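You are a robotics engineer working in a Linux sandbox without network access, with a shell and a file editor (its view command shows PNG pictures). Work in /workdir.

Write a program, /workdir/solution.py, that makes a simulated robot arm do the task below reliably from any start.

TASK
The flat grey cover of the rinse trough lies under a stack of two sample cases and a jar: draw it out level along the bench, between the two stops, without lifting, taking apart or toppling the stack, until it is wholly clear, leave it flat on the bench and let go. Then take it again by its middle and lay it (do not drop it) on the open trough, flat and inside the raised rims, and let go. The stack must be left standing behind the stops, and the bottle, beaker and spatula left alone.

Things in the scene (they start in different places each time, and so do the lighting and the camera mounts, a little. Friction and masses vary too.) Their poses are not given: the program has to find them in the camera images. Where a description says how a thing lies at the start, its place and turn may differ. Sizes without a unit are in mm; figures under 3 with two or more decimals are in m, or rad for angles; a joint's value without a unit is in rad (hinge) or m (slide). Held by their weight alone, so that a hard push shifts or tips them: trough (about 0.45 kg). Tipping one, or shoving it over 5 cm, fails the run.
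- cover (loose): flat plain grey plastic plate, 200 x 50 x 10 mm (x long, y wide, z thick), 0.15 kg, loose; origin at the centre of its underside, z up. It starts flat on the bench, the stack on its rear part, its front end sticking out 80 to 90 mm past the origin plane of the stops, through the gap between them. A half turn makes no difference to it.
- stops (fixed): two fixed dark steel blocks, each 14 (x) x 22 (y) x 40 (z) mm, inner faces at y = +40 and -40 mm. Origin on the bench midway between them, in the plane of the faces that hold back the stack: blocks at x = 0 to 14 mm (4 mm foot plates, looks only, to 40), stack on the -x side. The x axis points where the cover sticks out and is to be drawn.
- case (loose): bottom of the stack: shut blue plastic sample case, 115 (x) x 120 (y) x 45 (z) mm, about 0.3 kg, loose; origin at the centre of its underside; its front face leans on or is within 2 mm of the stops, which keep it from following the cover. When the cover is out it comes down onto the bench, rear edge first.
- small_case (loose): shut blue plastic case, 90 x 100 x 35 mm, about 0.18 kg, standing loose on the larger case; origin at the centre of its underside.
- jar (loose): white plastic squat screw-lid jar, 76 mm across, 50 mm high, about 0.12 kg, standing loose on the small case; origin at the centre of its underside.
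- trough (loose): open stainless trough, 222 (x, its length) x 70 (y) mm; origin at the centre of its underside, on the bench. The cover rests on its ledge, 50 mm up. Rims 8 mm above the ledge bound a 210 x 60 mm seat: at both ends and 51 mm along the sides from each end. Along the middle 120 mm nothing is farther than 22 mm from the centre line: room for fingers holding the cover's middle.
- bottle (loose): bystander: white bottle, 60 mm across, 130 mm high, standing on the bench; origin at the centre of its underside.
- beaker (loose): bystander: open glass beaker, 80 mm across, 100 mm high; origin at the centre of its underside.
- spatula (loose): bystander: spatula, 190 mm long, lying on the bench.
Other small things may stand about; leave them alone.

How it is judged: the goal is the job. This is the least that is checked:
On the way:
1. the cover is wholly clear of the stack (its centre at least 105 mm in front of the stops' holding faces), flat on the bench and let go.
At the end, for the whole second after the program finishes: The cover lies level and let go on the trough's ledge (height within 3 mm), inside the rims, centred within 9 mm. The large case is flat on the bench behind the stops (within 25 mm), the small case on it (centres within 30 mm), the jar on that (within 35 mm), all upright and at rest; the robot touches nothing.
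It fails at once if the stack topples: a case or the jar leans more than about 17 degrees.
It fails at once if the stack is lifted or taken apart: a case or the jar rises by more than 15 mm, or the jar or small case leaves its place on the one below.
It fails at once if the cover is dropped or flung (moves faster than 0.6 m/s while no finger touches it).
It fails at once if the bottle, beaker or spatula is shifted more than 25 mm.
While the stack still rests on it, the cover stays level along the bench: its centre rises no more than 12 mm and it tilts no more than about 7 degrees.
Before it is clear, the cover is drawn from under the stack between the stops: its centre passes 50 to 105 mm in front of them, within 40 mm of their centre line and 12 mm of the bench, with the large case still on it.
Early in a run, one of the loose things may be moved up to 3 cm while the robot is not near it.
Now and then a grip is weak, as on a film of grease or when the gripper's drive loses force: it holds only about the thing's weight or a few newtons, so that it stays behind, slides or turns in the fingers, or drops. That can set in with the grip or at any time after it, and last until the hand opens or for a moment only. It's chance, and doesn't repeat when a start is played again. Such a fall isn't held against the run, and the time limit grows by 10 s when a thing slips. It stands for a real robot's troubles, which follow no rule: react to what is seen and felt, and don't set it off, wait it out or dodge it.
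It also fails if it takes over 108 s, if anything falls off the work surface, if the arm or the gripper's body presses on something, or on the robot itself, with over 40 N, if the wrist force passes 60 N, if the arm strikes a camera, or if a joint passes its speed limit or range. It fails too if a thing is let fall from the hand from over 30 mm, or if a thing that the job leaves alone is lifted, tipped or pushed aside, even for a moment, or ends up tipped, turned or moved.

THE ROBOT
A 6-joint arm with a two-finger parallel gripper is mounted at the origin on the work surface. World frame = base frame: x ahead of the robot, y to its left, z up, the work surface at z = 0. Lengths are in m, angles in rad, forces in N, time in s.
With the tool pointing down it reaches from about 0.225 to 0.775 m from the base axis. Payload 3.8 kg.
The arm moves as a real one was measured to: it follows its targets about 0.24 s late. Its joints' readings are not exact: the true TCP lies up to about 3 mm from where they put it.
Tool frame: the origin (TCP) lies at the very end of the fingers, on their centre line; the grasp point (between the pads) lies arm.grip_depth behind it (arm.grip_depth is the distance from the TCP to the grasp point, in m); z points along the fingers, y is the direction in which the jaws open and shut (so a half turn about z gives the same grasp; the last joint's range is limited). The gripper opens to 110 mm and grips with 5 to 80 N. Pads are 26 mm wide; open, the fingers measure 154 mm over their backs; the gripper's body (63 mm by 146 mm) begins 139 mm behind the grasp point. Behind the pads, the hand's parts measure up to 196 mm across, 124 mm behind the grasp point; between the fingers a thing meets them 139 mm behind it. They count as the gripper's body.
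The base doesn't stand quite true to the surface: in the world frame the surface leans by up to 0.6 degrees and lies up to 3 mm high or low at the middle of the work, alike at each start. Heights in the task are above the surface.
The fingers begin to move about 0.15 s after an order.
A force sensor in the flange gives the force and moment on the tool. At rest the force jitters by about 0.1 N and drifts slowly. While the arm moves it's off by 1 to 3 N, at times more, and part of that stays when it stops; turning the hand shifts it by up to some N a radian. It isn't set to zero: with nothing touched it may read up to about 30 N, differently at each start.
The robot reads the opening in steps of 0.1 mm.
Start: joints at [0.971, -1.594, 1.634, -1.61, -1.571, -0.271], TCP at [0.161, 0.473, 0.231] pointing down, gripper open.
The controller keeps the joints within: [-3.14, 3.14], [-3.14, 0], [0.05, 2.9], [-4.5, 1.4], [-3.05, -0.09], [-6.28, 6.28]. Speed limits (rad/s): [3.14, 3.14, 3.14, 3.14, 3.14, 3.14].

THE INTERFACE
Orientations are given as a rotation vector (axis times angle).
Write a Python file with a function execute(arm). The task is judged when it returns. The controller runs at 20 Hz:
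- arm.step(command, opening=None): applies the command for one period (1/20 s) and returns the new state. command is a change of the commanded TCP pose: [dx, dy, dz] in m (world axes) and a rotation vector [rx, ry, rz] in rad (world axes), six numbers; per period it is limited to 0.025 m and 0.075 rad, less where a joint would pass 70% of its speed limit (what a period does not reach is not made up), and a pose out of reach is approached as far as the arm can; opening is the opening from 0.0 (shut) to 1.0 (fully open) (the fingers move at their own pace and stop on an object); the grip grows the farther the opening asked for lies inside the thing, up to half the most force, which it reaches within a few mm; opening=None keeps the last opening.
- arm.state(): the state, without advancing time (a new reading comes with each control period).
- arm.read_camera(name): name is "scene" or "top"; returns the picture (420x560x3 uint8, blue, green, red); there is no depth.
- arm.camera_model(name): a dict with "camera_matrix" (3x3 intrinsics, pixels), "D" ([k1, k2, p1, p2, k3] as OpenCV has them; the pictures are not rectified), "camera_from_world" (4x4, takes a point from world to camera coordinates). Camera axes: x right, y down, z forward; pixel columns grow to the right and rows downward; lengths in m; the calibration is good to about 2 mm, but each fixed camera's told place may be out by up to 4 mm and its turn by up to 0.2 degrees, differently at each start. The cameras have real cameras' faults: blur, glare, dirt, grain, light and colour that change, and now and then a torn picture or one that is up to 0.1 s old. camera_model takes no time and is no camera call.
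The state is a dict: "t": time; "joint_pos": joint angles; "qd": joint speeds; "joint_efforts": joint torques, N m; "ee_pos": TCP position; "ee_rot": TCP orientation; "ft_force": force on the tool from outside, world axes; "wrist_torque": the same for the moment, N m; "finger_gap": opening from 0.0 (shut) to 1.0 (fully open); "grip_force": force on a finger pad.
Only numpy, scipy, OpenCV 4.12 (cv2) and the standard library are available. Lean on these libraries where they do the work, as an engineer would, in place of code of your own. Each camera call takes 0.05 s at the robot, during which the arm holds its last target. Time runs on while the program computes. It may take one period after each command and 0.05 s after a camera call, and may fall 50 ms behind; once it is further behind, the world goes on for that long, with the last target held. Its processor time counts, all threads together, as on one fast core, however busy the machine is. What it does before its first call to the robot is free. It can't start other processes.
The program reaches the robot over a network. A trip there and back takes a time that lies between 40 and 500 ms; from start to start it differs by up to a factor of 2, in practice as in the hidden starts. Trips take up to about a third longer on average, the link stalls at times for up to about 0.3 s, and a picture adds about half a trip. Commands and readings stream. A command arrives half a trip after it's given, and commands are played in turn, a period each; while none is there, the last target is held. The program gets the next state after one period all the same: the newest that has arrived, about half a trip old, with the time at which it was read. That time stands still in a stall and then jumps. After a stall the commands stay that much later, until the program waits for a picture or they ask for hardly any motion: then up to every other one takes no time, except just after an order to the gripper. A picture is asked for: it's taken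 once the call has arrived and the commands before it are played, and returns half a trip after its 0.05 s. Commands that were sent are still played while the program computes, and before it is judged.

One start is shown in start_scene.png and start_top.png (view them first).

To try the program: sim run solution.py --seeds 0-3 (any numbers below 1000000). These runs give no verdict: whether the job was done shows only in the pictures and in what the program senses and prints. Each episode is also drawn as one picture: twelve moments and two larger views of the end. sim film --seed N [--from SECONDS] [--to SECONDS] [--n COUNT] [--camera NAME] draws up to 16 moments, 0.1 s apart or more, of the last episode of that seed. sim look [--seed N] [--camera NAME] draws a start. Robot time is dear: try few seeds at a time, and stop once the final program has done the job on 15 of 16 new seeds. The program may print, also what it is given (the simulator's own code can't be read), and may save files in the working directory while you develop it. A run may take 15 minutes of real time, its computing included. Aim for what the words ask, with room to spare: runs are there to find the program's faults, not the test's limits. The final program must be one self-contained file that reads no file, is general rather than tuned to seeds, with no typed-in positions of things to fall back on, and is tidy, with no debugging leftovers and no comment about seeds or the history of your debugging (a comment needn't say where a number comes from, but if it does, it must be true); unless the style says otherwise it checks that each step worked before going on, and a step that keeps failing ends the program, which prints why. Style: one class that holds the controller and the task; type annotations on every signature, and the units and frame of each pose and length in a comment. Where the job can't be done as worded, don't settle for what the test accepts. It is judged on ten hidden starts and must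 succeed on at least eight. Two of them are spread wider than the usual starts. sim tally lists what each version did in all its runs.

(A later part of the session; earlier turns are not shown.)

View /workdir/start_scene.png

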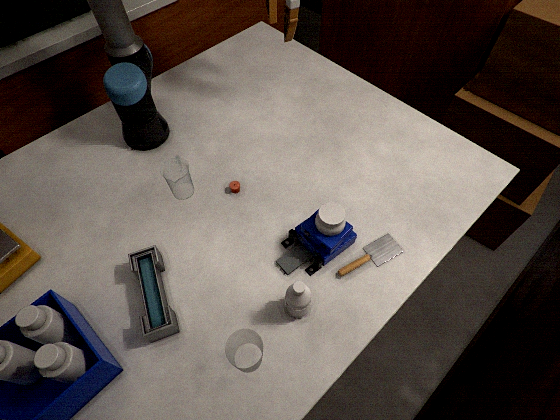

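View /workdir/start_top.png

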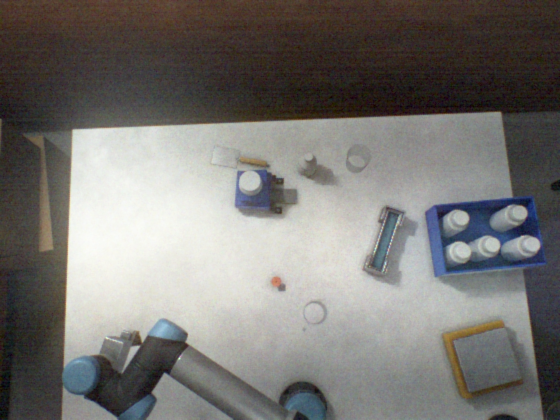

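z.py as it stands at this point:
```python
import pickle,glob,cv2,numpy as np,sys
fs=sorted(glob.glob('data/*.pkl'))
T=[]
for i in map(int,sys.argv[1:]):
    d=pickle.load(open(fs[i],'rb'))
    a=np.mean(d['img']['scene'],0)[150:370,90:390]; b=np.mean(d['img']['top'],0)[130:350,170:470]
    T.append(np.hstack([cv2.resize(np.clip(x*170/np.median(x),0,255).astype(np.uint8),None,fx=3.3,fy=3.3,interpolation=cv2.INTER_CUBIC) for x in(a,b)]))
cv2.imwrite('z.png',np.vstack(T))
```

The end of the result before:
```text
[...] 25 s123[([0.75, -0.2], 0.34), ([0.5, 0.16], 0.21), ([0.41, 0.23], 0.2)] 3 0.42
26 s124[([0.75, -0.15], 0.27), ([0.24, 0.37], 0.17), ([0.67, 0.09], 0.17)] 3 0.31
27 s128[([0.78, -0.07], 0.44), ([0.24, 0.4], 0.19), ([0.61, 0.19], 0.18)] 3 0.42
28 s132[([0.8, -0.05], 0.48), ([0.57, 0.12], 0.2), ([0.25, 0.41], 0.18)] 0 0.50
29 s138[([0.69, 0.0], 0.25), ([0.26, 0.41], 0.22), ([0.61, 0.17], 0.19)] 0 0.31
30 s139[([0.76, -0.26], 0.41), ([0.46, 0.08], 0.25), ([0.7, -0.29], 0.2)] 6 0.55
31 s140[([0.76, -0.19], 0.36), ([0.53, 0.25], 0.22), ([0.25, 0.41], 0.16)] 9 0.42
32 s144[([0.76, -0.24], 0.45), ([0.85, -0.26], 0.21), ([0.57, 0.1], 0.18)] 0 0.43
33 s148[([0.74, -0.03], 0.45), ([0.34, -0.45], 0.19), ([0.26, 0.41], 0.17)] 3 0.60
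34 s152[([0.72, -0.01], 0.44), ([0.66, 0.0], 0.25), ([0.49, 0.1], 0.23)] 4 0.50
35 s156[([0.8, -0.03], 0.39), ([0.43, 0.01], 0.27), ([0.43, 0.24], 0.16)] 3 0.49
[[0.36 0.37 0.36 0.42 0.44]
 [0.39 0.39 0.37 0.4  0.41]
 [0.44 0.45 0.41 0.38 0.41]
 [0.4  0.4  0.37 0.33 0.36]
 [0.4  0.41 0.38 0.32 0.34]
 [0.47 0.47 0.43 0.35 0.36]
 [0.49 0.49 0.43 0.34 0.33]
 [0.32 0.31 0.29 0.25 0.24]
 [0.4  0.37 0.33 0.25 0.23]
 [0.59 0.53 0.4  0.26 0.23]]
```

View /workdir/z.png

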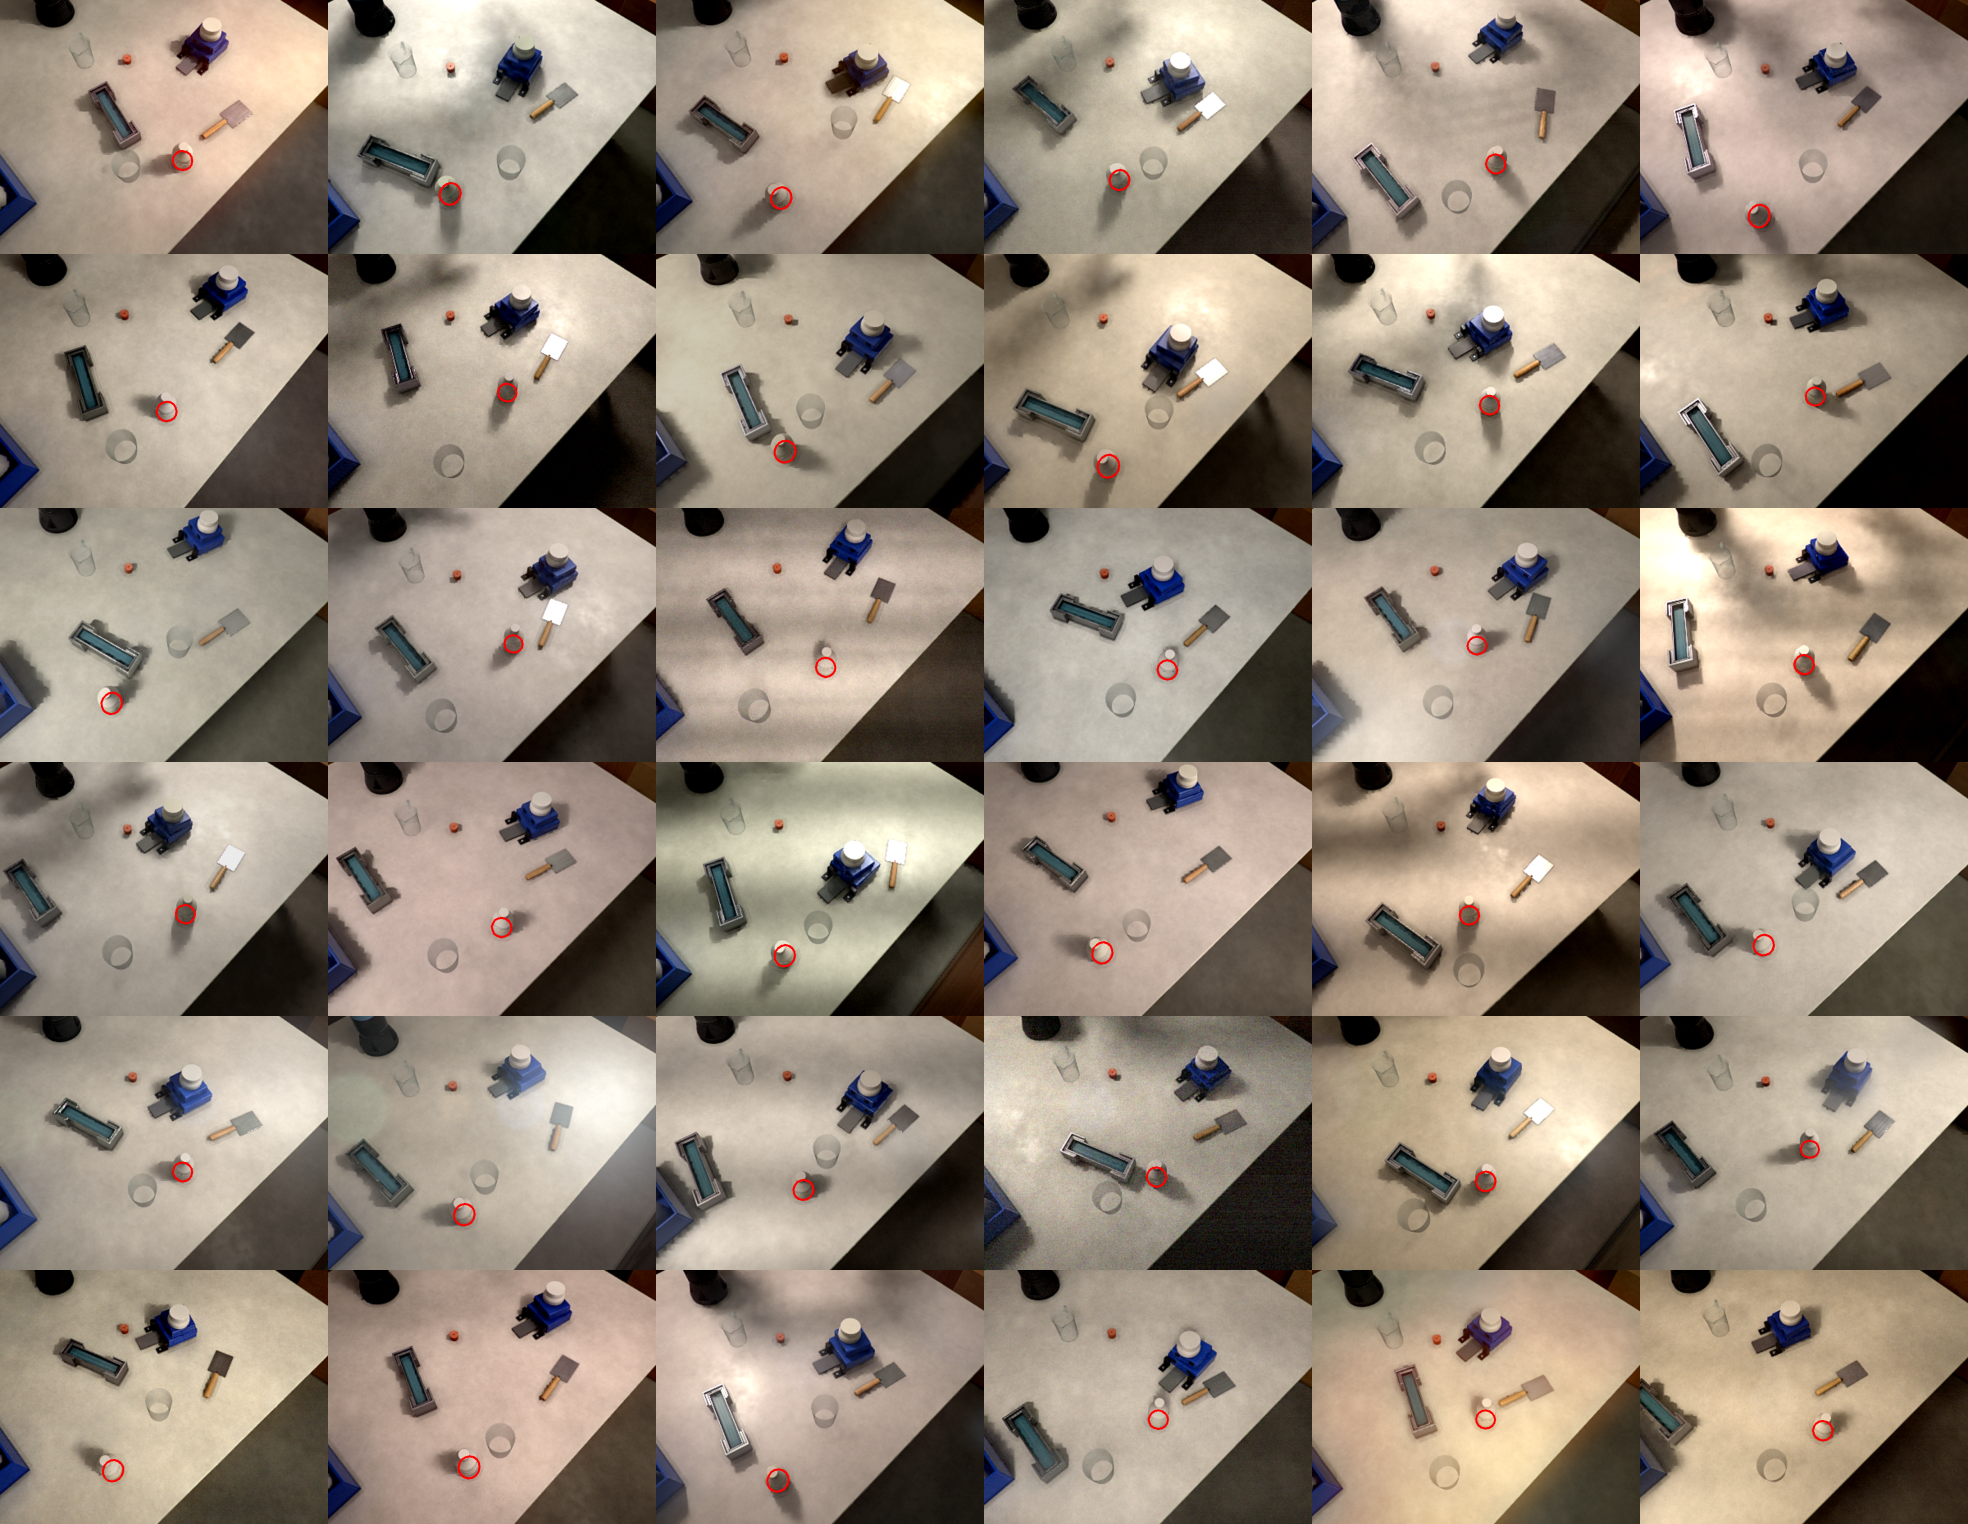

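```bash
cd /workdir; cat > solution.py <<'E'
"""Draw the trough's cover from under the stack, then lay it on the trough.

Lengths are in m, angles in rad, forces in N and times in s, unless a comment says mm.
The world frame is the robot's base frame. A "pose" is a planar [x, y, yaw] in the world
frame unless another frame is named; a "height" or "lift" is measured up from the bench.
"""
from __future__ import annotations

import itertools
from typing import Any, Callable, Iterable

import cv2
import numpy as np
from scipy.spatial.transform import Rotation

Array = np.ndarray
Model = list[tuple[list[Array], float, float]]  # prisms, bottom up: outlines, z0, z1 (own frame)
Body = tuple[Model, Array, float]  # model, pose, lift
Probes = list[tuple[str, float, Array]]  # feature, height, rows [x, y inside, x, y outside]
Rings = list[tuple[float, float, float]]  # height, radius, weight
Views = dict[str, dict[str, Array]]  # camera -> "image" or feature -> picture


def turn(yaw: float) -> Array:
    """The planar rotation by yaw."""
    return np.array([[np.cos(yaw), -np.sin(yaw)], [np.sin(yaw), np.cos(yaw)]])


def place(pose: Array, points: Any) -> Array:
    """Points [x, y] given in the frame of pose, in the frame that pose is given in."""
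    return np.asarray(points, float) @ turn(pose[2]).T + pose[:2]


def local(pose: Array, points: Array) -> Array:
    """The inverse of place."""
    return (points - pose[:2]) @ turn(pose[2])


def nearest_yaw(yaw: float, to: float) -> float:
    """Yaw, give or take half turns, as near to `to` as it gets."""
    return to + (yaw - to + np.pi / 2) % np.pi - np.pi / 2


def ease(share: Array) -> Array:
    """A ramp from 0 to 1 that starts and ends gently."""
    share = np.clip(share, 0.0, 1.0)
    return share * share * (3 - 2 * share)


def rect(x0: float, x1: float, y0: float, y1: float) -> Array:
    """An anticlockwise rectangle, from mm to m."""
    return np.array([[x0, y0], [x1, y0], [x1, y1], [x0, y1]]) / 1000


def circle(radius: float) -> Array:
    """A polygon about the origin."""
    angles = np.linspace(0, 2 * np.pi, 16, endpoint=False)
    return radius * np.c_[np.cos(angles), np.sin(angles)]


def mirrored(rows: list[tuple[float, ...]], both_ends: bool = True) -> Array:
    """Probe rows, from mm to m, with their mirror images in y and, if asked, in x."""
    out = np.array(rows) / 1000
    out = np.vstack([out, out * [1, -1, 1, -1]])
    return np.unique(np.vstack([out, out * [-1, 1, -1, 1]]) if both_ends else out, axis=0)


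def fence(pose: Array, outline: Array, height: float) -> Array:
    """An outline (frame of pose) as obstacle discs [x, y, radius, height], world frame."""
    points = np.vstack([np.linspace(a, b, int(np.hypot(*(b - a)) / 0.012) + 1, endpoint=False)
                        for a, b in zip(outline, np.roll(outline, -1, axis=0))])
    return np.c_[place(pose, points), np.tile([0.0, height], (len(points), 1))]


def box_gaps(poses: Array, half_x: float, half_y: Any, discs: Array) -> Array:
    """Signed distance [..., disc] from a box at each of poses [..., 3] to each disc."""
    dx, dy = discs[:, 0] - poses[..., :1], discs[:, 1] - poses[..., 1:2]
    cos, sin = np.cos(poses[..., 2:]), np.sin(poses[..., 2:])
    x, y = abs(cos * dx + sin * dy) - half_x, abs(cos * dy - sin * dx) - half_y
    return (np.hypot(np.maximum(x, 0), np.maximum(y, 0))
            + np.minimum(np.maximum(x, y), 0) - discs[:, 2])


# Shapes, each in the thing's own frame as the task describes it; outlines are typed in mm.
COVER_HALF_LENGTH, COVER_WIDTH = 0.1, 0.05
LEDGE, RIM = 0.05, 0.058  # heights on the trough
TROUGH_END = np.array([[60, -22], [60, -35], [111, -35], [111, 35], [60, 35], [60, 22]]) / 1000
TROUGH_OUTLINE = np.vstack([TROUGH_END, -TROUGH_END])
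TROUGH_RIM = np.array([[60, -30], [60, -35], [111, -35], [111, 35], [60, 35], [60, 30],
                       [105, 30], [105, -30]]) / 1000
TROUGH: Model = [([TROUGH_OUTLINE], 0.0, 0.03),  # up to the water's level
                 ([rect(-86, 86, -13, 13)], 0.03, 0.03),  # the water's brighter middle
                 ([TROUGH_OUTLINE, rect(-95, 95, -18, 18)[::-1]], 0.03, LEDGE),
                 ([TROUGH_RIM, -TROUGH_RIM], LEDGE, RIM)]
COVER: Model = [([rect(-100, 100, -25, 25)], 0.0, 0.01)]
FEET = [rect(0, 40, 40, 62), rect(0, 40, -62, -40)]
BLOCKS = [rect(0, 14, 40, 62), rect(0, 14, -62, -40)]
STOPS: Model = [(FEET, 0.0, 0.004), (BLOCKS, 0.004, 0.04)]
STACK_OUTLINE, STACK_HEIGHT = rect(-125, 2, -70, 70), 0.14  # frame of the stops
SPATULA_BLADE, SPATULA_HANDLE = rect(-97, -3, -35, 35), rect(-3, 98, -11, 11)

# What things look like: a feature is stronger at a probe's inside point than at its outside one.
FULL_CONTRAST = {"teal": 0.15, "dark": 0.3, "blue": 0.3, "warm": 0.25, "edge": 0.08}  # log ratios
TROUGH_PROBES: Probes = [
    ("teal", 0.045, mirrored([(x, 0, x, 32) for x in (10, 30, 50, 70, 85)]
                             + [(82, 0, 108, 0), (82, 6, 108, 6)])),
    ("dark", 0.04, mirrored([(20, 10, 20, 50), (80, 10, 80, 50), (85, 0, 135, 0)]))]
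BASIN_PROBES: Probes = [
    ("dark", LEDGE, mirrored([(x, 15.5, x, 20.5) for x in (5, 20, 35, 50, 65, 75, 85)]
                             + [(92, y, 98, y) for y in (0, 4, 8, 12)])),
    ("teal", LEDGE, mirrored([(20, 12, 20, 24), (80, 12, 80, 24), (80, 0, 102, 0)]))]
STACK_PROBES: Probes = [  # frame of the stops: the case, the foot plates, the cover's front end
    ("blue", 0.055, mirrored([(-20, 48, -20, 85), (-60, 50, -60, 85), (-100, 48, -100, 85),
                              (-103, 30, -140, 30), (-10, 10, 45, 10)], False)),
    ("dark", 0.004, mirrored([(24, 51, 24, 74), (34, 51, 52, 51), (34, 46, 48, 36)], False)),
    ("dark", 0.008, mirrored([(55, 17, 55, 34), (72, 17, 72, 34), (72, 10, 98, 10),
                              (72, 0, 98, 0)], False))]
COVER_PROBES: Probes = [
    ("dark", 0.008, mirrored([(x, 20, x, 31) for x in (10, 30, 50, 65, 80, 92)]
                             + [(94, y, 107, y) for y in (0, 6, 12, 18)]))]
SPATULA_PROBES: Probes = [
    ("warm", 0.012, mirrored([(x, 0, x, 20) for x in (10, 30, 50, 70, 88)]
                             + [(88, 0, 112, 0)], False)),
    ("edge", 0.002, mirrored([(x, 27, x, 41) for x in (-80, -55, -30, -12)]
                             + [(-86, 15, -104, 15), (-12, 22, 6, 22)], False))]
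BEAKER_RINGS: Rings = [(0.0, 0.039, 1.0), (0.1, 0.04, 1.0)]
BOTTLE_RINGS: Rings = [(0.002, 0.031, 1.0), (0.04, 0.031, 0.5), (0.08, 0.03, 0.7),
                       (0.13, 0.0115, 1.5)]
BLUR = {"scene": 0.9, "top": 1.3}  # pixels
WORK_CENTRE, WORK_HALF = np.array([0.53, 0.0]), np.array([0.35, 0.55])  # searched area, world

PERIOD = 0.05
STROKE = 0.11  # the gripper's full opening
SQUEEZE, RELEASE = 0.04, 0.064  # openings asked for to hold the cover and to let it go
TRAVEL_HEIGHT = 0.175  # fingertips pass over everything on the bench
TIP_HEIGHT = 0.0015  # fingertips above the bench while they hold the cover
DRAW_GRIP = 0.057  # the cover is gripped this far in front of the stops' holding faces
CLEAR = 0.107  # the cover is clear with its centre this far in front of them
MARGIN = 0.015  # room wanted between the hand or the cover and anything else


class CoverTask:
    """The arm's controller, the cameras' interpretation and the task."""

    def __init__(self, arm: Any) -> None:
        self.arm = arm
        self.state = arm.state()
        self.cameras = {name: dict(arm.camera_model(name)) for name in BLUR}
        self.target = np.zeros(4)  # commanded TCP [x, y, z, yaw], world frame, pointing down
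        self.target = self.measured()
        self.opening = STROKE  # commanded gap between the pads
        self.zero = np.array(self.state["ft_force"])  # force read when nothing is touched, world
        self.bench = 0.0  # world z of the bench, updated by touch
        self.stops = self.trough = self.cover = self.spatula = np.zeros(3)  # poses
        self.cover_lift = 0.0  # of the cover's underside while it is not held
        self.glasses: list[Array] = []  # world [x, y] of the beaker and other glassware
        self.bottle = np.zeros(2)  # world [x, y]
        self.oddments = np.zeros((0, 4))  # discs [x, y, radius, height], world frame

    def say(self, text: str) -> None:
        print(f"{self.state['t']:5.1f} s  {text}")

    # ---------------------------------------------------------------- controller

    def measured(self) -> Array:
        """The TCP's [x, y, z, yaw] by the joints' readings, world frame."""
        axis = Rotation.from_rotvec(self.state["ee_rot"]).apply([1, 0, 0])
        off = np.arctan2(axis[1], axis[0]) - self.target[3]
        return np.r_[self.state["ee_pos"], self.target[3] + (off + np.pi) % (2 * np.pi) - np.pi]

    def hand_pose(self) -> Array:
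        """The commanded TCP as a pose."""
        return self.target[[0, 1, 3]]

    def force(self) -> Array:
        """The force on the tool from outside, world axes."""
        return self.state["ft_force"] - self.zero

    def gap(self) -> float:
        """The distance between the pads."""
        return self.state["finger_gap"] * STROKE

    def holding(self) -> bool:
        return abs(self.gap() - COVER_WIDTH) < 0.004

    def step(self, goal: Array) -> None:
        """Command the TCP [x, y, z, yaw] (world frame) for one period."""
        change = goal - self.target
        self.state = self.arm.step(np.r_[change[:3], 0, 0, change[3]], self.opening / STROKE)
        self.target = np.array(goal)

    def move(self, pose: Array, height: float, speed: float = 0.35,
             go_on: Callable[[], bool] | None = None) -> bool:
        """Send the fingertips in a line to pose and height; False once go_on says no."""
        start = self.target
        change = np.r_[pose[:2], self.bench + height, pose[2]] - start
        length = np.linalg.norm(change[:3])
        duration = max(1.5 * length / speed, np.sqrt(5 * length), 1.3 * abs(change[3]), PERIOD)
        for share in ease(np.linspace(0, 1, int(np.ceil(duration / PERIOD)) + 1)[1:]):
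            self.step(start + share * change)
            if go_on and not go_on():
                return False
        return True

    def settle(self) -> None:
        """Wait until the arm, touching nothing, has reached its target; make up any shortfall."""
        goal = self.target
        for _ in range(3):
            for _ in range(40):
                self.step(self.target)
                if np.all(abs(self.measured() - goal) < [0.0005, 0.0005, 0.0005, 0.004]):
                    return
            self.target = self.measured()
            self.move(goal[[0, 1, 3]], goal[2] - self.bench, 0.1)
        raise RuntimeError(f"the arm cannot reach {goal.round(3)}")

    def touch_down(self, lowest: float) -> float | None:
        """Creep down until the hand is borne, and ease off. Returns the contact's world z,
        or None if nothing is met down to the height `lowest`."""
        forces = []
        for _ in range(3):
            self.step(self.target)
            forces.append(self.state["ft_force"])
        self.zero = np.mean(forces, axis=0)
        for _ in range(240):
            z = self.measured()[2]
            if self.force()[2] > 3.0:
                self.step(np.r_[self.target[:2], z + 0.0003, self.target[3]])
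                return z + 0.0002
            if z < self.bench + lowest:
                break
            # The target leads the reading by 2 mm at most: that bounds the force on any link.
            lower = min(self.target[2], max(self.target[2] - 0.0003, z - 0.002))
            self.step(np.r_[self.target[:2], lower, self.target[3]])
        return None

    def work_fingers(self, opening: float) -> None:
        """Ask for an opening, and wait until the fingers have moved and stopped."""
        self.opening = opening
        before, readings = self.gap(), []
        for _ in range(50):
            self.step(self.target)
            readings.append((self.state["t"], self.gap()))
            earlier = [gap for t, gap in readings if t < self.state["t"] - 0.14]
            if earlier and abs(earlier[-1] - self.gap()) < 0.0003 < abs(before - self.gap()) / 5:
                return

    def grip(self) -> bool:
        """Close on the cover; a grip that feels weak is made afresh."""
        for _ in range(2):
            self.work_fingers(SQUEEZE)
            if not self.holding() or self.state["grip_force"] > 15:
                break
            self.say(f"the grip feels weak ({self.state['grip_force']:.0f} N)")
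            self.work_fingers(RELEASE)
        else:
            self.work_fingers(SQUEEZE)
        return self.holding()

    def let_go(self) -> None:
        """Open the hand and raise it straight up to the travel height."""
        if self.opening < RELEASE:
            self.work_fingers(RELEASE)
        if self.gap() < RELEASE - 0.004:
            raise RuntimeError("the fingers do not open")
        self.move(self.hand_pose(), TRAVEL_HEIGHT, 0.25)

    # ---------------------------------------------------------------- pictures

    def homography(self, camera: str, height: float) -> Array:
        """From world [x, y, 1] in the level plane at height to pixels."""
        view = self.cameras[camera]["camera_from_world"][:3]
        origin = view[:, 2] * (self.bench + height) + view[:, 3]
        return self.cameras[camera]["camera_matrix"] @ np.c_[view[:, :2], origin]

    def project(self, camera: str, points: Array, height: float) -> Array:
        """Pixels of world points [x, y] at a height."""
        return cv2.perspectiveTransform(points[None], self.homography(camera, height))[0]

    def eye(self, camera: str) -> Array:
        """The camera's world [x, y]."""
        return np.linalg.inv(self.cameras[camera]["camera_from_world"])[:2, 3]

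    def flatten(self, camera: str, picture: Array, height: float, corner: Array, cell: float,
                size: Array) -> Array:
        """The picture on a world grid at height: x by column and y by row from corner."""
        grid = np.array([[cell, 0, corner[0]], [0, cell, corner[1]], [0, 0, 1]])
        return cv2.warpPerspective(picture, self.homography(camera, height) @ grid, tuple(size),
                                   flags=cv2.INTER_LINEAR | cv2.WARP_INVERSE_MAP,
                                   borderValue=np.nan)

    def look(self, *cameras: str) -> Views:
        """Median pictures and their colour features, with the hand blanked out."""
        frames = [[self.arm.read_camera(name) for name in cameras] for _ in range(3)]
        self.state = self.arm.state()
        views = {}
        for name, image in zip(cameras, np.median(frames, axis=0).astype(np.float32)):
            model = self.cameras[name]
            if np.any(model["D"]):
                image = cv2.undistort(image, model["camera_matrix"], model["D"])
            image = cv2.GaussianBlur(image, (0, 0), 0.7)
            blue, green, red = cv2.split(np.log(image + 12))
            rows, columns = blue.shape
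            tint = np.median((green - blue)[rows // 3:-rows // 4, columns // 3:-columns // 3])
            views[name] = {"image": image, "dark": -(blue + green + red) / 3, "warm": red - blue,
                           "teal": green - red - abs(green - blue - tint),
                           "blue": blue - (green + red) / 2}
        pose, tip, inner = self.hand_pose(), self.target[2] - self.bench, 500 * self.gap()  # mm
        for side in (1, -1):
            views = self.without(views, pose, rect(-19, 19, inner - 6, inner + 20) * side, tip,
                                 tip + 0.15, rect(-28, 28, inner - 8, inner + 50) * side)
        views = self.without(views, pose, rect(-38, 38, -100, 100), tip + 0.145, tip + 0.24)
        return self.without(views, pose, circle(0.06), tip + 0.24, tip + 0.45)

    def without(self, views: Views, pose: Array, outline: Array, low: float, high: float,
                top: Array | None = None) -> Views:
        """The views with a convex solid blanked out: outline (frame of pose) at the height
        low, and the same or `top` at the height high."""
        out = {}
        for name, pictures in views.items():
            corners = np.vstack([
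                self.project(name, place(pose, outline), low),
                self.project(name, place(pose, outline if top is None else top), high)])
            hull = cv2.convexHull(np.rint(corners).astype(np.int32))
            dark = cv2.fillConvexPoly(pictures["dark"].copy(), hull, np.nan)
            out[name] = {**pictures, "dark": dark}  # NaN in "dark" blanks every feature
        return out

    def without_stack(self, views: Views) -> Views:
        views = self.without(views, self.stops, STACK_OUTLINE, 0.0, 0.06)
        views = self.without(views, self.stops, rect(-115, -5, -55, 55), 0.06, STACK_HEIGHT)
        for side in (1, -1):
            views = self.without(views, self.stops, rect(-2, 44, 37, 65) * [1, side], 0.0, 0.045,
                                 rect(-2, 17, 37, 65) * [1, side])
        return views

    def without_trough(self, views: Views) -> Views:
        return self.without(views, self.trough, rect(-114, 114, -37, 37), 0.0, RIM)

    def match(self, views: Views, probes: Probes, centre: Array, half: Any,
              yaws: Iterable[float], cell: float, lift: float = 0.0,
              softness: float = 1.0) -> tuple[Array, float]:
        """The pose within half of centre (world [x, y]) where most probes see their
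        contrast, and the share of them that do."""
        count = np.ceil(np.broadcast_to(half, 2) / cell).astype(int)
        pad = int(1.42 * max(abs(rows).max() for _, _, rows in probes) / cell) + 2
        corner, size = centre - (count + pad) * cell, 2 * count + 1
        layers = []
        for (name, pictures), (feature, height, rows) in itertools.product(views.items(), probes):
            picture = pictures.get(feature, pictures["dark"]) + 0 * pictures["dark"]
            flat = self.flatten(name, picture, height + lift, corner, cell, size + 2 * pad)
            layers.append((flat / (FULL_CONTRAST[feature] * softness), feature == "edge", rows))
        best, best_score = np.zeros(3), -np.inf
        for yaw in yaws:
            score = np.zeros(size[::-1], np.float32)
            for flat, either_sign, rows in layers:
                cells = np.rint(rows.reshape(-1, 2) @ turn(yaw).T / cell).astype(int) + pad
                for x0, y0, x1, y1 in cells.reshape(-1, 4):
                    contrast = cv2.patchNaNs(flat[y0:y0 + size[1], x0:x0 + size[0]]
                                             - flat[y1:y1 + size[1], x1:x1 + size[0]], 0)
                    score += np.clip(abs(contrast) if either_sign else contrast, -1, 1)
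            _, peak, _, at = cv2.minMaxLoc(score)
            if peak > best_score:
                best, best_score = np.r_[corner + (np.array(at) + pad) * cell, yaw], peak
        return best, best_score / sum(len(rows) for _, _, rows in layers)

    def match_round(self, views: Views, rings: Rings, centre: Array,
                    half: Any) -> tuple[Array, float]:
        """The world [x, y] within half of centre where edges best follow a round thing's
        rings, and how well (1 at most)."""
        cell, pad = 0.003, 17
        count = np.ceil(np.broadcast_to(half, 2) / cell).astype(int) + pad
        corner, score = centre - count * cell, 0.0
        ticks = np.arange(-pad, pad + 1) * cell
        offsets = ticks + 1j * ticks[:, None]
        for (name, pictures), (height, radius, weight) in itertools.product(views.items(), rings):
            flat = self.flatten(name, pictures["dark"], height, corner, cell, 2 * count + 1)
            slope = np.nan_to_num(cv2.Sobel(flat, -1, 1, 0) + 1j * cv2.Sobel(flat, -1, 0, 1))
            edges = slope ** 2 / (abs(slope) ** 2 + 0.01)  # doubled angles: either sign counts
            band = np.exp(-((abs(offsets) - radius) / cell) ** 2)
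            kernel = weight * band / band.sum() * np.exp(2j * np.angle(offsets))
            score = score + sum(cv2.filter2D(part(edges).astype(np.float32), -1, part(kernel))
                                for part in (np.real, np.imag))
        _, peak, _, at = cv2.minMaxLoc(score[pad:-pad, pad:-pad])
        return (corner + (np.array(at) + pad) * cell,
                peak / (len(views) * sum(weight for _, _, weight in rings)))

    def faces(self, camera: str, bodies: list[Body]) -> list[tuple[int, list[Array]]]:
        """The faces that look at the camera, back to front: a label and pixel outlines."""
        eye, out, label = self.eye(camera), [], 0
        for model, pose, lift in bodies:
            for outlines, low, high in model:
                sides, tops = [], []
                for points in (place(pose, outline) for outline in outlines):
                    below = self.project(camera, points, low + lift)
                    above = self.project(camera, points, high + lift)
                    tops.append(above)
                    for i in range(len(points)):
                        label += 1
                        edge = points[i] - points[i - 1]
                        sight = eye - (points[i] + points[i - 1]) / 2
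                        if edge[1] * sight[0] > edge[0] * sight[1]:
                            quad = np.array([below[i - 1], below[i], above[i], above[i - 1]])
                            sides.append((-np.hypot(*sight), label, [quad]))
                label += 1
                out += [side[1:] for side in sorted(sides)] + [(label, tops)]
        return out

    def fit(self, views: Views, camera: str, bodies: list[Body], moving: int = -1) -> Array:
        """Refine the pose of bodies[moving] by rendering and comparing. Every face has a free
        colour and the bench a smooth free shading, so that the light does not matter."""
        fine, (model, pose, lift) = 4, bodies[moving]  # fine: subpixels per pixel
        mask = np.zeros(views[camera]["dark"].shape, np.uint8)
        for _, outlines in self.faces(camera, [bodies[moving]]):
            cv2.fillPoly(mask, [np.rint(outline).astype(np.int32) for outline in outlines], 1)
        mask = cv2.dilate(mask, np.ones((9, 9))) * np.isfinite(views[camera]["dark"])
        if mask.sum() < 100:
            return pose
        x, y, w, h = cv2.boundingRect(cv2.dilate(mask, np.ones((7, 7))))
        used = mask[y:y + h, x:x + w] > 0
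        seen = np.sqrt(views[camera]["image"][y:y + h, x:x + w][used] + 5)
        seen -= seen.mean(axis=0)
        pixels = np.argwhere(used)
        knots = np.unique(pixels // 14, axis=0) * 14 + 7
        shading = np.exp(-((pixels[:, None] - knots) ** 2).sum(axis=2) / 128)
        shading /= shading.sum(axis=1, keepdims=True)
        labels = [0] + [label for label, _ in self.faces(camera, bodies)]
        owner = np.arange(h * fine)[:, None] // fine * w + np.arange(w * fine) // fine

        def render(trial: Array) -> Array:
            """Each used pixel's share of every face, and of every patch of bench."""
            moved = list(bodies)
            moved[moving] = (model, trial, lift)
            canvas = np.zeros(owner.shape, np.uint8)
            for label, outlines in self.faces(camera, moved):
                if label in labels:
                    cv2.fillPoly(canvas, [np.rint(16 * ((o - [x, y] + 0.5) * fine - 0.5))
                                          .astype(np.int32) for o in outlines],
                                 labels.index(label), shift=4)
            share = np.bincount((owner * len(labels) + canvas).ravel(), None, h * w * len(labels))
            share = share.reshape(h, w, -1).astype(np.float32) / fine ** 2
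            share = cv2.GaussianBlur(share, (0, 0), BLUR[camera])[used]
            return np.hstack([share[:, 1:], share[:, :1] * shading])

        steps, weights = np.diag([0.0015, 0.0015, 0.02]), np.ones((len(seen), 1))
        for iteration in range(12):  # Gauss-Newton on the pose, with the colours projected out
            basis = render(pose)
            solver = np.linalg.solve((basis * weights).T @ basis + 0.02 * np.eye(basis.shape[1]),
                                     (basis * weights).T)
            colours = solver @ seen
            residual = seen - basis @ colours
            slopes = np.stack([(render(pose + s / 2) - render(pose - s / 2)) @ colours
                               for s in steps])
            slopes -= basis @ (solver @ slopes)
            change = np.linalg.lstsq((slopes * weights ** 0.5).reshape(3, -1).T,
                                     (residual * weights ** 0.5).ravel(), rcond=None)[0]
            pose = pose + np.clip(1.3 * change, -2, 2) @ steps
            errors = np.linalg.norm(residual, axis=1, keepdims=True)
            weights = 1 / (1 + (errors / (2.5 * np.median(errors) + 1e-6)) ** 2)
            if iteration > 1 and abs(change).max() < 0.05:
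                break
        return pose

    # ---------------------------------------------------------------- finding things

    def locate_trough(self, views: Views, camera: str) -> Array | None:
        """The pose of the open trough near its last one, or None if its water is not seen."""
        view = {camera: views[camera]}
        pose, score = self.match(view, TROUGH_PROBES[:1], self.trough[:2], 0.045,
                                 self.trough[2] + np.radians(np.arange(-21, 22, 3)), 0.003)
        if score < 0.45:
            return None
        pose, _ = self.match(view, BASIN_PROBES, pose[:2], 0.016,
                             pose[2] + np.radians(np.arange(-7, 8)), 0.001, softness=3)
        return self.fit(view, camera, [(TROUGH, pose, 0.0)])

    def locate_stops(self, views: Views, camera: str) -> Array:
        """The pose of the stops near their last one."""
        view = {camera: views[camera]}
        pose, _ = self.match(view, STACK_PROBES[1:], self.stops[:2], 0.014,
                             self.stops[2] + np.radians(np.arange(-8, 9, 2)), 0.002, softness=3)
        view = self.without(view, pose, rect(-120, 1, -70, 70), 0.01, 0.06)
        view = self.without(view, pose, rect(0, 100, -28, 28), 0.0, 0.01)
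        return self.fit(view, camera, [(STOPS, pose, 0.0)])

    def locate_cover(self, views: Views, near: Array, half: float, spread: float,
                     lift: float) -> tuple[Array, float]:
        """The cover's pose within half and spread (yaw) of the pose near, and its score."""
        pose, score = self.match(views, COVER_PROBES, near[:2], half,
                                 near[2] + np.arange(-spread, spread + 0.01, 0.05), 0.003, lift)
        pose, _ = self.match(views, COVER_PROBES, pose[:2], 0.008,
                             pose[2] + np.arange(-0.08, 0.09, 0.02), 0.0015, lift, softness=4)
        return self.fit(views, "scene", [(COVER, pose, lift)]), score

    def locate_oddments(self, views: Views) -> Array:
        """Discs round whatever else both cameras see in a colour unlike the bench's."""
        cell, corner = 0.004, WORK_CENTRE - WORK_HALF
        size, odd = np.rint(2 * WORK_HALF / cell).astype(int), []
        for name, pictures in views.items():
            warm = np.clip(pictures["warm"] * 64 + 128, 0, 255).astype(np.uint8)
            tint = abs(warm.astype(np.float32) - cv2.medianBlur(warm, 41)) / 64
            odd.append(self.flatten(name, tint + 0 * pictures["dark"], 0.02, corner, cell, size))
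        mask = (np.min(odd, axis=0) > 0.12) & (np.mean(odd, axis=0) > 0.25)
        discs = []
        for contour in cv2.findContours(mask.astype(np.uint8), cv2.RETR_EXTERNAL,
                                        cv2.CHAIN_APPROX_SIMPLE)[0]:
            middle, radius = cv2.minEnclosingCircle(contour)
            if cv2.contourArea(contour) > 10 and radius * cell < 0.04:
                discs.append(np.r_[corner + np.array(middle) * cell, (radius + 0.5) * cell, 0.04])
        return np.reshape(discs, (-1, 4))

    def survey(self) -> None:
        """Find everything with both cameras, and bring the two into agreement."""
        for _ in range(3):
            views = self.look("scene", "top")
            self.trough, trough_score = self.match(views, TROUGH_PROBES, WORK_CENTRE, WORK_HALF,
                                                   np.radians(np.arange(0, 180, 6)), 0.005)
            self.stops, stops_score = self.match(views, STACK_PROBES, WORK_CENTRE, WORK_HALF,
                                                 np.radians(np.arange(0, 360, 8)), 0.005)
            if min(trough_score, stops_score) > 0.45:
                break
        else:
            raise RuntimeError("the stack or the trough is not to be seen")
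        stops = {name: self.locate_stops(views, name) for name in views}
        troughs = {name: self.locate_trough(views, name) for name in views}
        discord = (stops["top"] - stops["scene"])[:2]
        if all(pose is not None for pose in troughs.values()):
            second = (troughs["top"] - troughs["scene"])[:2]
            if np.hypot(*(second - discord)) < 0.012:
                discord = (discord + second) / 2
        for name, share in (("scene", 0.35), ("top", -0.65)):  # the nearer camera errs less
            shift = np.eye(4)
            shift[:2, 3] = -share * discord
            self.cameras[name]["camera_from_world"] = \
                self.cameras[name]["camera_from_world"] @ shift
        self.stops = np.r_[stops["scene"][:2] + 0.35 * discord,
                           (stops["scene"][2] + stops["top"][2]) / 2]
        self.cover = np.r_[place(self.stops, [-0.015, 0]), self.stops[2]]

        views = self.without_trough(self.without_stack(views))
        views = self.without(views, self.cover, rect(0, 112, -35, 35), 0.0, 0.01)
        self.spatula, _ = self.match(views, SPATULA_PROBES, WORK_CENTRE, WORK_HALF,
                                     np.radians(np.arange(0, 360, 6)), 0.004)
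        views = self.without(views, self.spatula, rect(-5, 105, -20, 20), 0.0, 0.02)
        self.oddments = self.locate_oddments(views)
        for x, y, radius, height in self.oddments:
            views = self.without(views, np.array([x, y, 0]), circle(radius + 0.008), 0.0, height)
        for _ in range(3):
            spot, score = self.match_round(views, BEAKER_RINGS, WORK_CENTRE, WORK_HALF)
            if score < (0.38 if self.glasses else 0.0):
                break
            self.glasses.append(spot)
            views = self.without(views, np.r_[spot, 0], circle(0.045), 0.0, 0.1)
        self.bottle, _ = self.match_round(views, BOTTLE_RINGS, WORK_CENTRE, WORK_HALF)
        self.say(f"stops at {self.stops.round(3)}, trough at {self.trough.round(3)}")

    def follow_bystanders(self, views: Views) -> None:
        """Update the bystanders' places, since one may have been moved a little."""
        views = self.without_trough(self.without_stack(views))
        views = self.without(views, self.cover, rect(-105, 105, -30, 30), 0.0, 0.01)
        pose, score = self.match(views, SPATULA_PROBES, self.spatula[:2], 0.04,
                                 self.spatula[2] + np.radians(np.arange(-20, 21, 4)), 0.003)
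        if score > 0.7:
            self.spatula = pose
        for i, old in enumerate(self.glasses):
            spot, score = self.match_round(views, BEAKER_RINGS, old, 0.036)
            if score > 0.36:
                self.glasses[i] = spot
        spot, score = self.match_round(views, BOTTLE_RINGS, self.bottle, 0.036)
        if score > max(0.3, self.match_round(views, BOTTLE_RINGS, self.bottle, 0.006)[1] + 0.1):
            self.bottle = spot

    def inspect(self, half: float) -> None:
        """Find the trough and the cover afresh, the cover within half of where it should be."""
        self.settle()
        for _ in range(3):
            views = self.look("scene")
            trough = self.locate_trough(views, "scene")
            if trough is None:  # the water is hidden, so the cover should be on the trough
                pose, score = self.locate_covered_trough(views)
                lift, least = LEDGE, 0.2
            else:
                self.trough = trough
                pose, score = self.locate_cover(self.without_trough(self.without_stack(views)),
                                                self.cover, half,
                                                0.5 if self.drawn() < CLEAR else 1.6, 0.0)
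                lift, least = 0.0, 0.12 if self.drawn() < CLEAR else 0.35
            if score > least:
                self.cover, self.cover_lift = pose, lift
                self.follow_bystanders(views)
                return
            half += 0.06
        raise RuntimeError("the cover is not to be seen")

    def locate_covered_trough(self, views: Views) -> tuple[Array, float]:
        """The pose and score of the cover on the trough; the trough's pose is updated too."""
        pose, score = self.match(views, COVER_PROBES, self.trough[:2], 0.05,
                                 self.trough[2] + np.arange(-0.6, 0.61, 0.025), 0.002, LEDGE)
        pose = self.fit(views, "scene", [(TROUGH, self.trough, 0.0), (COVER, pose, LEDGE)])
        return pose, score

    def drawn(self) -> float:
        """How far the cover's centre is in front of the stops' holding faces."""
        return local(self.stops, self.cover[:2])[0]

    # ---------------------------------------------------------------- planning

    def bystanders(self) -> Array:
        """What must be left alone, as discs [x, y, radius, height] in the world frame."""
        return np.vstack([self.oddments, np.r_[self.bottle, 0.031, 0.09],
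                          np.r_[self.bottle, 0.015, 0.13],
                          *(np.r_[spot, 0.042, 0.1] for spot in self.glasses),
                          fence(self.spatula, SPATULA_BLADE, 0.005),
                          fence(self.spatula, SPATULA_HANDLE, 0.025)])

    def finger_gaps(self, poses: Array, opening: float, discs: Array) -> Array:
        """Like box_gaps, for the fingers on the bench at TCP poses; they thicken upwards."""
        thickness = 0.022 + 0.2 * np.maximum(discs[:, 3] - 0.04, 0)
        return box_gaps(poses, 0.015, opening / 2 + thickness, discs)

    def approach_opening(self, pose: Array) -> float:
        """The widest useful opening for which there is room at a TCP pose."""
        discs = self.bystanders()
        if not self.cover_lift:
            discs = np.vstack([discs, fence(self.trough, TROUGH_OUTLINE, RIM)])
        room = self.finger_gaps(pose, 0.0, discs).min()
        return float(np.clip(2 * (room - 0.008), RELEASE, 0.08))

    def plan_draw(self, handle: float) -> Array:
        """TCP poses that draw the cover, held at x = handle in its frame, clear of the stack:
        straight if there is room, else swung about the gap between the stops."""
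        x0, y0 = local(self.stops, self.cover[:2])
        yaw0 = nearest_yaw(self.cover[2] - self.stops[2], 0.0)
        offset0 = y0 - (x0 - 0.007) * np.tan(yaw0)  # of the cover's axis in the gap
        options = np.array(list(itertools.product(
            (0.113, 0.12, 0.128, 0.136), np.radians(np.arange(-26, 27, 2)),
            (-0.007, 0.0, 0.007), (0.4, 0.7, 1.0))))
        end, swing, offset, ramp = options.T[..., None]
        share = np.linspace(0, 1, 13)
        blend = ease(share / ramp)
        x, yaw = x0 + (end - x0) * share, yaw0 + (swing - yaw0) * blend  # frame of the stops
        y = offset0 + (offset - offset0) * blend + (x - 0.007) * np.tan(yaw)
        yaw = yaw + self.stops[2]
        covers = np.dstack([place(self.stops, np.dstack([x, y])), yaw])
        hands = covers + handle * np.dstack([np.cos(yaw), np.sin(yaw), 0 * yaw])

        def room(discs: Array) -> Array:
            """The least clearance of each option, the later grip by the middle included."""
            discs = discs[box_gaps(np.r_[place(self.stops, [0.14, 0]), self.stops[2]],
                                   0.11, 0.12, discs) < 0.04]
            return np.hstack([
                box_gaps(covers[:, 1:], COVER_HALF_LENGTH, COVER_WIDTH / 2, discs),
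                self.finger_gaps(hands[:, 1:], COVER_WIDTH, discs),
                self.finger_gaps(np.stack([hands[:, -1], covers[:, -1]], axis=1), RELEASE, discs),
            ]).min(axis=(1, 2), initial=0.1)

        blocks = np.vstack([fence(self.stops, block, 0.04) for block in BLOCKS])
        to_blocks = box_gaps(covers[:, 1:], COVER_HALF_LENGTH, COVER_WIDTH / 2, blocks)
        to_others, to_trough = room(self.bystanders()), room(fence(self.trough, TROUGH_OUTLINE, RIM))
        rear = end - COVER_HALF_LENGTH * np.cos(swing) - COVER_WIDTH / 2 * abs(np.sin(swing))
        shortfalls = np.c_[MARGIN - to_others, 0.4 * (MARGIN - to_trough),
                           3 * (0.005 - to_blocks.min(axis=(1, 2))), 3 * (0.011 - rear),
                           5 * (np.where(x < 0.105, abs(y), 0).max(axis=1) - 0.036)]
        unwanted = np.c_[0.015 * swing / ramp ** 0.5, 0.2 * offset, 0.1 * (0.136 - end)]
        best = np.argmin((np.maximum(shortfalls, 0) ** 2).sum(axis=1) + (unwanted ** 2).sum(axis=1))
        self.say(f"drawing to {1000 * end[best, 0]:.0f} mm, swung by "
                 f"{np.degrees(swing[best, 0]):.0f} deg; room {1000 * to_others[best]:.0f} mm "
                 f"to bystanders and {1000 * to_trough[best]:.0f} mm to the trough")
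        return hands[best]

    def plan_carry(self) -> tuple[Array, float]:
        """A TCP pose beside the trough where the held cover shows against the bare bench,
        and the least height at which it gets there and on to the trough."""
        start, yaw = self.hand_pose(), nearest_yaw(self.trough[2], self.target[3])
        end, share = np.r_[self.trough[:2], yaw], np.linspace(0, 1, 15)[:, None]
        discs = np.vstack([self.bystanders(), fence(self.stops, STACK_OUTLINE, STACK_HEIGHT),
                           fence(self.stops, rect(0, 40, -62, 62), 0.04),
                           fence(self.trough, TROUGH_OUTLINE, RIM)])
        plans = []
        for x, y in itertools.product((0.0, 0.04, -0.04), (0.1, -0.1, 0.13, -0.13)):
            stop = np.r_[place(end, [x, y]), yaw]
            path = np.vstack([start + share * (stop - start), stop + share * (end - stop)])
            gaps = np.minimum(box_gaps(path, COVER_HALF_LENGTH, COVER_WIDTH / 2, discs),
                              self.finger_gaps(path, COVER_WIDTH, discs)).min(axis=0)
            height = discs[gaps < MARGIN, 3].max(initial=RIM) + MARGIN
            clutter = 0.04 - box_gaps(stop, COVER_HALF_LENGTH, COVER_WIDTH / 2, discs).min()
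            detour = np.hypot(*(stop - start)[:2]) + np.hypot(x, y)
            beyond = np.hypot(*stop[:2]) - 0.74
            plans.append((height + 2 * max(clutter, 0) + 0.4 * detour + 5 * max(beyond, 0),
                          stop, height))
        return min(plans, key=lambda plan: plan[0])[1:]

    # ---------------------------------------------------------------- the task

    def grasp_pose(self, handle: float) -> Array:
        """The TCP pose that holds the cover at x = handle in its frame."""
        return np.r_[place(self.cover, [handle, 0]), nearest_yaw(self.cover[2], self.target[3])]

    def stand_back(self, spot: Array) -> None:
        """Let go, and go behind a spot (world [x, y]) as the scene camera sees it."""
        self.let_go()
        away = spot - self.eye("scene")
        behind = spot + 0.04 * away / np.hypot(*away)
        self.move(np.r_[behind, self.target[3]], TRAVEL_HEIGHT)

    def take(self, handle: float) -> bool:
        """From the travel height, grip the cover at x = handle in its frame."""
        pose = self.grasp_pose(handle)
        self.opening = self.approach_opening(pose)
        self.move(pose, TRAVEL_HEIGHT)
        if self.cover_lift:  # it may lie on the ledge or on the rims
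            self.move(pose, (LEDGE + RIM) / 2, 0.15)
            self.settle()
        else:
            self.move(pose, 0.008, 0.2)
            self.settle()
            contact = self.touch_down(-0.01)
            if contact is None or contact > self.bench + 0.0075:
                self.say("the fingers did not come down on the bench")
                return False
            self.bench = contact
            self.move(pose, TIP_HEIGHT)
            self.work_pause()
        if not self.grip():
            self.say(f"the fingers closed to {1000 * self.gap():.0f} mm, not on the cover")
            return False
        return True

    def work_pause(self) -> None:
        for _ in range(3):
            self.step(self.target)

    def draw(self) -> None:
        """One stroke: grip the cover just in front of the stops, draw it out and let go."""
        self.cover[2] = nearest_yaw(self.cover[2], self.stops[2])
        handle = min(DRAW_GRIP - self.drawn(), COVER_HALF_LENGTH - 0.018)
        path, before = self.plan_draw(handle), self.cover
        if self.take(handle):
            path[:, 2] += self.target[3] - path[0, 2]
            duration = 0.6 + np.hypot(*(path[-1] - path[0])[:2]) / 0.04
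            ticks = np.linspace(0, np.pi, int(duration / PERIOD))
            progress = np.cumsum(np.minimum(4 * np.sin(ticks), 1))
            z = self.bench + TIP_HEIGHT + 0.0004
            for at in progress / progress[-1] * (len(path) - 1):
                x, y, yaw = (np.interp(at, np.arange(len(path)), column) for column in path.T)
                z += 4e-6 * (self.force()[2] - np.clip(self.force()[2], -4, 4))  # follow the bench
                self.step(np.array([x, y, z, yaw]))
                if not self.holding() or np.hypot(*self.force()[:2]) > 25:
                    self.say("the cover is stuck" if self.holding() else "the cover slipped")
                    break
            else:
                for _ in range(6):
                    self.step(self.target)
            heading = nearest_yaw(self.target[3], self.stops[2])
            self.cover = np.r_[place(np.r_[self.target[:2], heading], [-handle, 0]), heading]
        expected = self.cover
        self.cover = (before + expected) / 2  # it lies somewhere between the two
        self.stand_back(place(expected, [0.02, 0]))
        self.inspect(0.1)

    def aim(self, tip: float) -> Array | None:
        """The TCP pose that centres the held cover on the trough, from one picture of both,
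        so that the camera's errors cancel. tip: the fingertips above the cover's underside."""
        self.settle()
        views, hand = self.look("scene"), self.hand_pose()
        lift = self.target[2] - self.bench - tip
        cover, score = self.locate_cover(self.without_trough(views), hand, 0.02, 0.05, lift)
        astray = np.r_[local(hand, cover[:2]), cover[2] - hand[2]]
        self.say(f"the cover is seen {(1000 * astray[:2]).round(1)} mm and "
                 f"{np.degrees(astray[2]):.1f} deg from the hand, score {score:.2f}")
        if score < 0.3 or np.any(abs(astray) > [0.016, 0.012, 0.05]) or not self.holding():
            return None
        trough = self.locate_trough(
            self.without(views, cover, rect(-104, 104, -29, 29), lift, lift + 0.01), "scene")
        if trough is not None:
            self.say(f"trough moved {((trough - self.trough) * [1000, 1000, 57.3]).round(1)}")
            moved = np.hypot(*(trough - self.trough)[:2]) > 0.003
            self.trough = trough if moved else (trough + self.trough) / 2
        yaw = nearest_yaw(self.trough[2], hand[2])
        return np.r_[self.trough[:2] - turn(yaw) @ astray[:2], yaw]

    def lay(self) -> bool:
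        """Take the cover by its middle and put it on the trough. True if it was felt to
        reach the ledge. The hand is left where it stops."""
        if not self.take(0.0):
            return False
        tip = 0.0 if self.cover_lift else TIP_HEIGHT
        stop, height = self.plan_carry()
        for tries_left in (1, 0):
            if not (self.move(self.hand_pose(), height + tip, 0.12, self.holding)
                    and self.move(stop, height + tip, 0.22, self.holding)):
                break
            goal = self.aim(tip)
            if goal is None:
                if self.holding():
                    self.say("the cover has shifted in the fingers: putting it down")
                    self.move(stop, 0.008, 0.05, lambda: self.force()[2] < 15)
                    self.settle()
                    self.touch_down(-0.008)
                break
            if not (self.move(goal, height + tip, 0.18, self.holding)
                    and self.move(goal, RIM + 0.004 + tip, 0.1, self.holding)):
                break
            self.settle()
            contact = self.touch_down(LEDGE - 0.009) if self.holding() else None
            if contact is None:
                break
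            proud = contact - self.bench - tip - LEDGE
            self.say(f"the cover is borne {1000 * proud:+.1f} mm from the ledge's height")
            if proud < 0.004 or not tries_left:
                return proud < 0.004 and self.holding()
        if not self.holding():
            self.say("the cover slipped")
        return False

    def run(self) -> None:
        """Do the job; a step that keeps failing raises RuntimeError."""
        self.survey()
        self.move(self.grasp_pose(DRAW_GRIP - self.drawn()), TRAVEL_HEIGHT)
        self.inspect(0.045)
        for _ in range(4):
            self.draw()
            self.say(f"the cover lies {1000 * self.drawn():.0f} mm in front of the stops")
            if self.drawn() > CLEAR:
                break
        else:
            raise RuntimeError("the cover does not come out from under the stack")
        for _ in range(4):
            felt = self.lay()
            self.cover = self.hand_pose()
            self.stand_back(self.cover[:2])
            self.inspect(0.15)
            off = local(self.trough, self.cover[:2])
            skew = nearest_yaw(self.cover[2] - self.trough[2], 0.0)
            self.say(f"the cover lies {(1000 * off).round(1)} mm and {np.degrees(skew):.1f} deg "
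                     f"from the trough's centre, {'on it' if self.cover_lift else 'on the bench'}")
            worst = max(abs(off[0]), abs(off[1]) + COVER_HALF_LENGTH * abs(skew))
            if self.cover_lift and worst < (0.009 if felt else 0.004):
                self.say("done")
                return
        raise RuntimeError("the cover does not settle on the ledge")


def execute(arm: Any) -> None:
    """The entry point."""
    task = CoverTask(arm)
    try:
        task.run()
    except RuntimeError as trouble:
        task.say(f"giving up: {trouble}")
E
cat > off.py <<'E'
import pickle,glob,time,sys,io,contextlib,numpy as np,cv2
from multiprocessing import Pool
from solution import *
cv2.setNumThreads(1)
class Fake:
    def __init__(s,d): s.d=d; s.n=0
    def state(s): return {'t':0,'ee_pos':np.array([.161,.473,.231]),'ee_rot':np.array([-1.828,2.555,0]),'ft_force':np.zeros(3),'finger_gap':1.}
    def camera_model(s,n): return s.d['models'][n]
    def read_camera(s,n): s.n+=1; L=s.d['img'][n]; return L[s.n%len(L)]
def run(f):
    d=pickle.load(open(f,'rb')); T=CoverTask(Fake(d)); T.settle=lambda:None; b=io.StringIO()
    with contextlib.redirect_stdout(b):
        t0=time.time(); T.survey(); t1=time.time(); b.truncate(0); b.seek(0); T.inspect(.045); t2=time.time()
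        T.cover[2]=nearest_yaw(T.cover[2],T.stops[2]); h=min(DRAW_GRIP-T.drawn(),.082); P=T.plan_draw(h); t3=time.time(); op=T.approach_opening(P[0])
        c=np.r_[place(P[-1],[-h,0]),P[-1][2]]; T.target=np.r_[c[:2],0,c[2]]; stop,ht=T.plan_carry()
    corner=np.array([.2,-.5]); im=d['img']['top'][0]; im=np.clip(im*(170/np.median(im[150:300,150:350])),0,255).astype(np.uint8)
    o=T.flatten('top',im,0,corner,.002,np.array([350,470])).copy()
    px=lambda p:np.rint((p-corner)/.002).astype(np.int32)
    for x,y,r,_ in np.vstack([T.bystanders(),fence(T.trough,TROUGH_OUTLINE,0)]): cv2.circle(o,tuple(map(int,px(np.array([x,y])))),int(r/.002),(0,0,255))
    for p,col in((T.cover,(0,255,255)),(c,(0,160,0)),(stop,(255,0,255))): cv2.polylines(o,[px(place(p,COVER[0][0][0]))],True,col)
    cv2.polylines(o,[px(place(P[-1],rect(-13,13,-54,54)))],True,(0,160,0))
    o=cv2.resize(np.ascontiguousarray(o.transpose(1,0,2)[::-1,::-1]),None,fx=.7,fy=.7,interpolation=cv2.INTER_AREA); cv2.putText(o,f[5:9],(5,15),0,.5,(0,0,0))
    return f"{f[5:9]} {T.drawn()*1e3:.0f} {b.getvalue().strip()[6:]} op {op:.3f} h {ht:.3f} g{len(T.glasses)} o{len(T.oddments)} {t1-t0:.1f} {t2-t1:.1f} {t3-t2:.1f}",o
if __name__=='__main__':
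  fs=sorted(glob.glob('data/*.pkl'))
  with Pool(4) as p: R=p.map(run,fs)
  for i,r in enumerate(R): print(i,r[0])
  cv2.imwrite('z.png',np.vstack([np.hstack([r[1] for r in R[i:i+6]]) for i in range(0,36,6)]))
E
OMP_NUM_THREADS=1 python3 off.py
```

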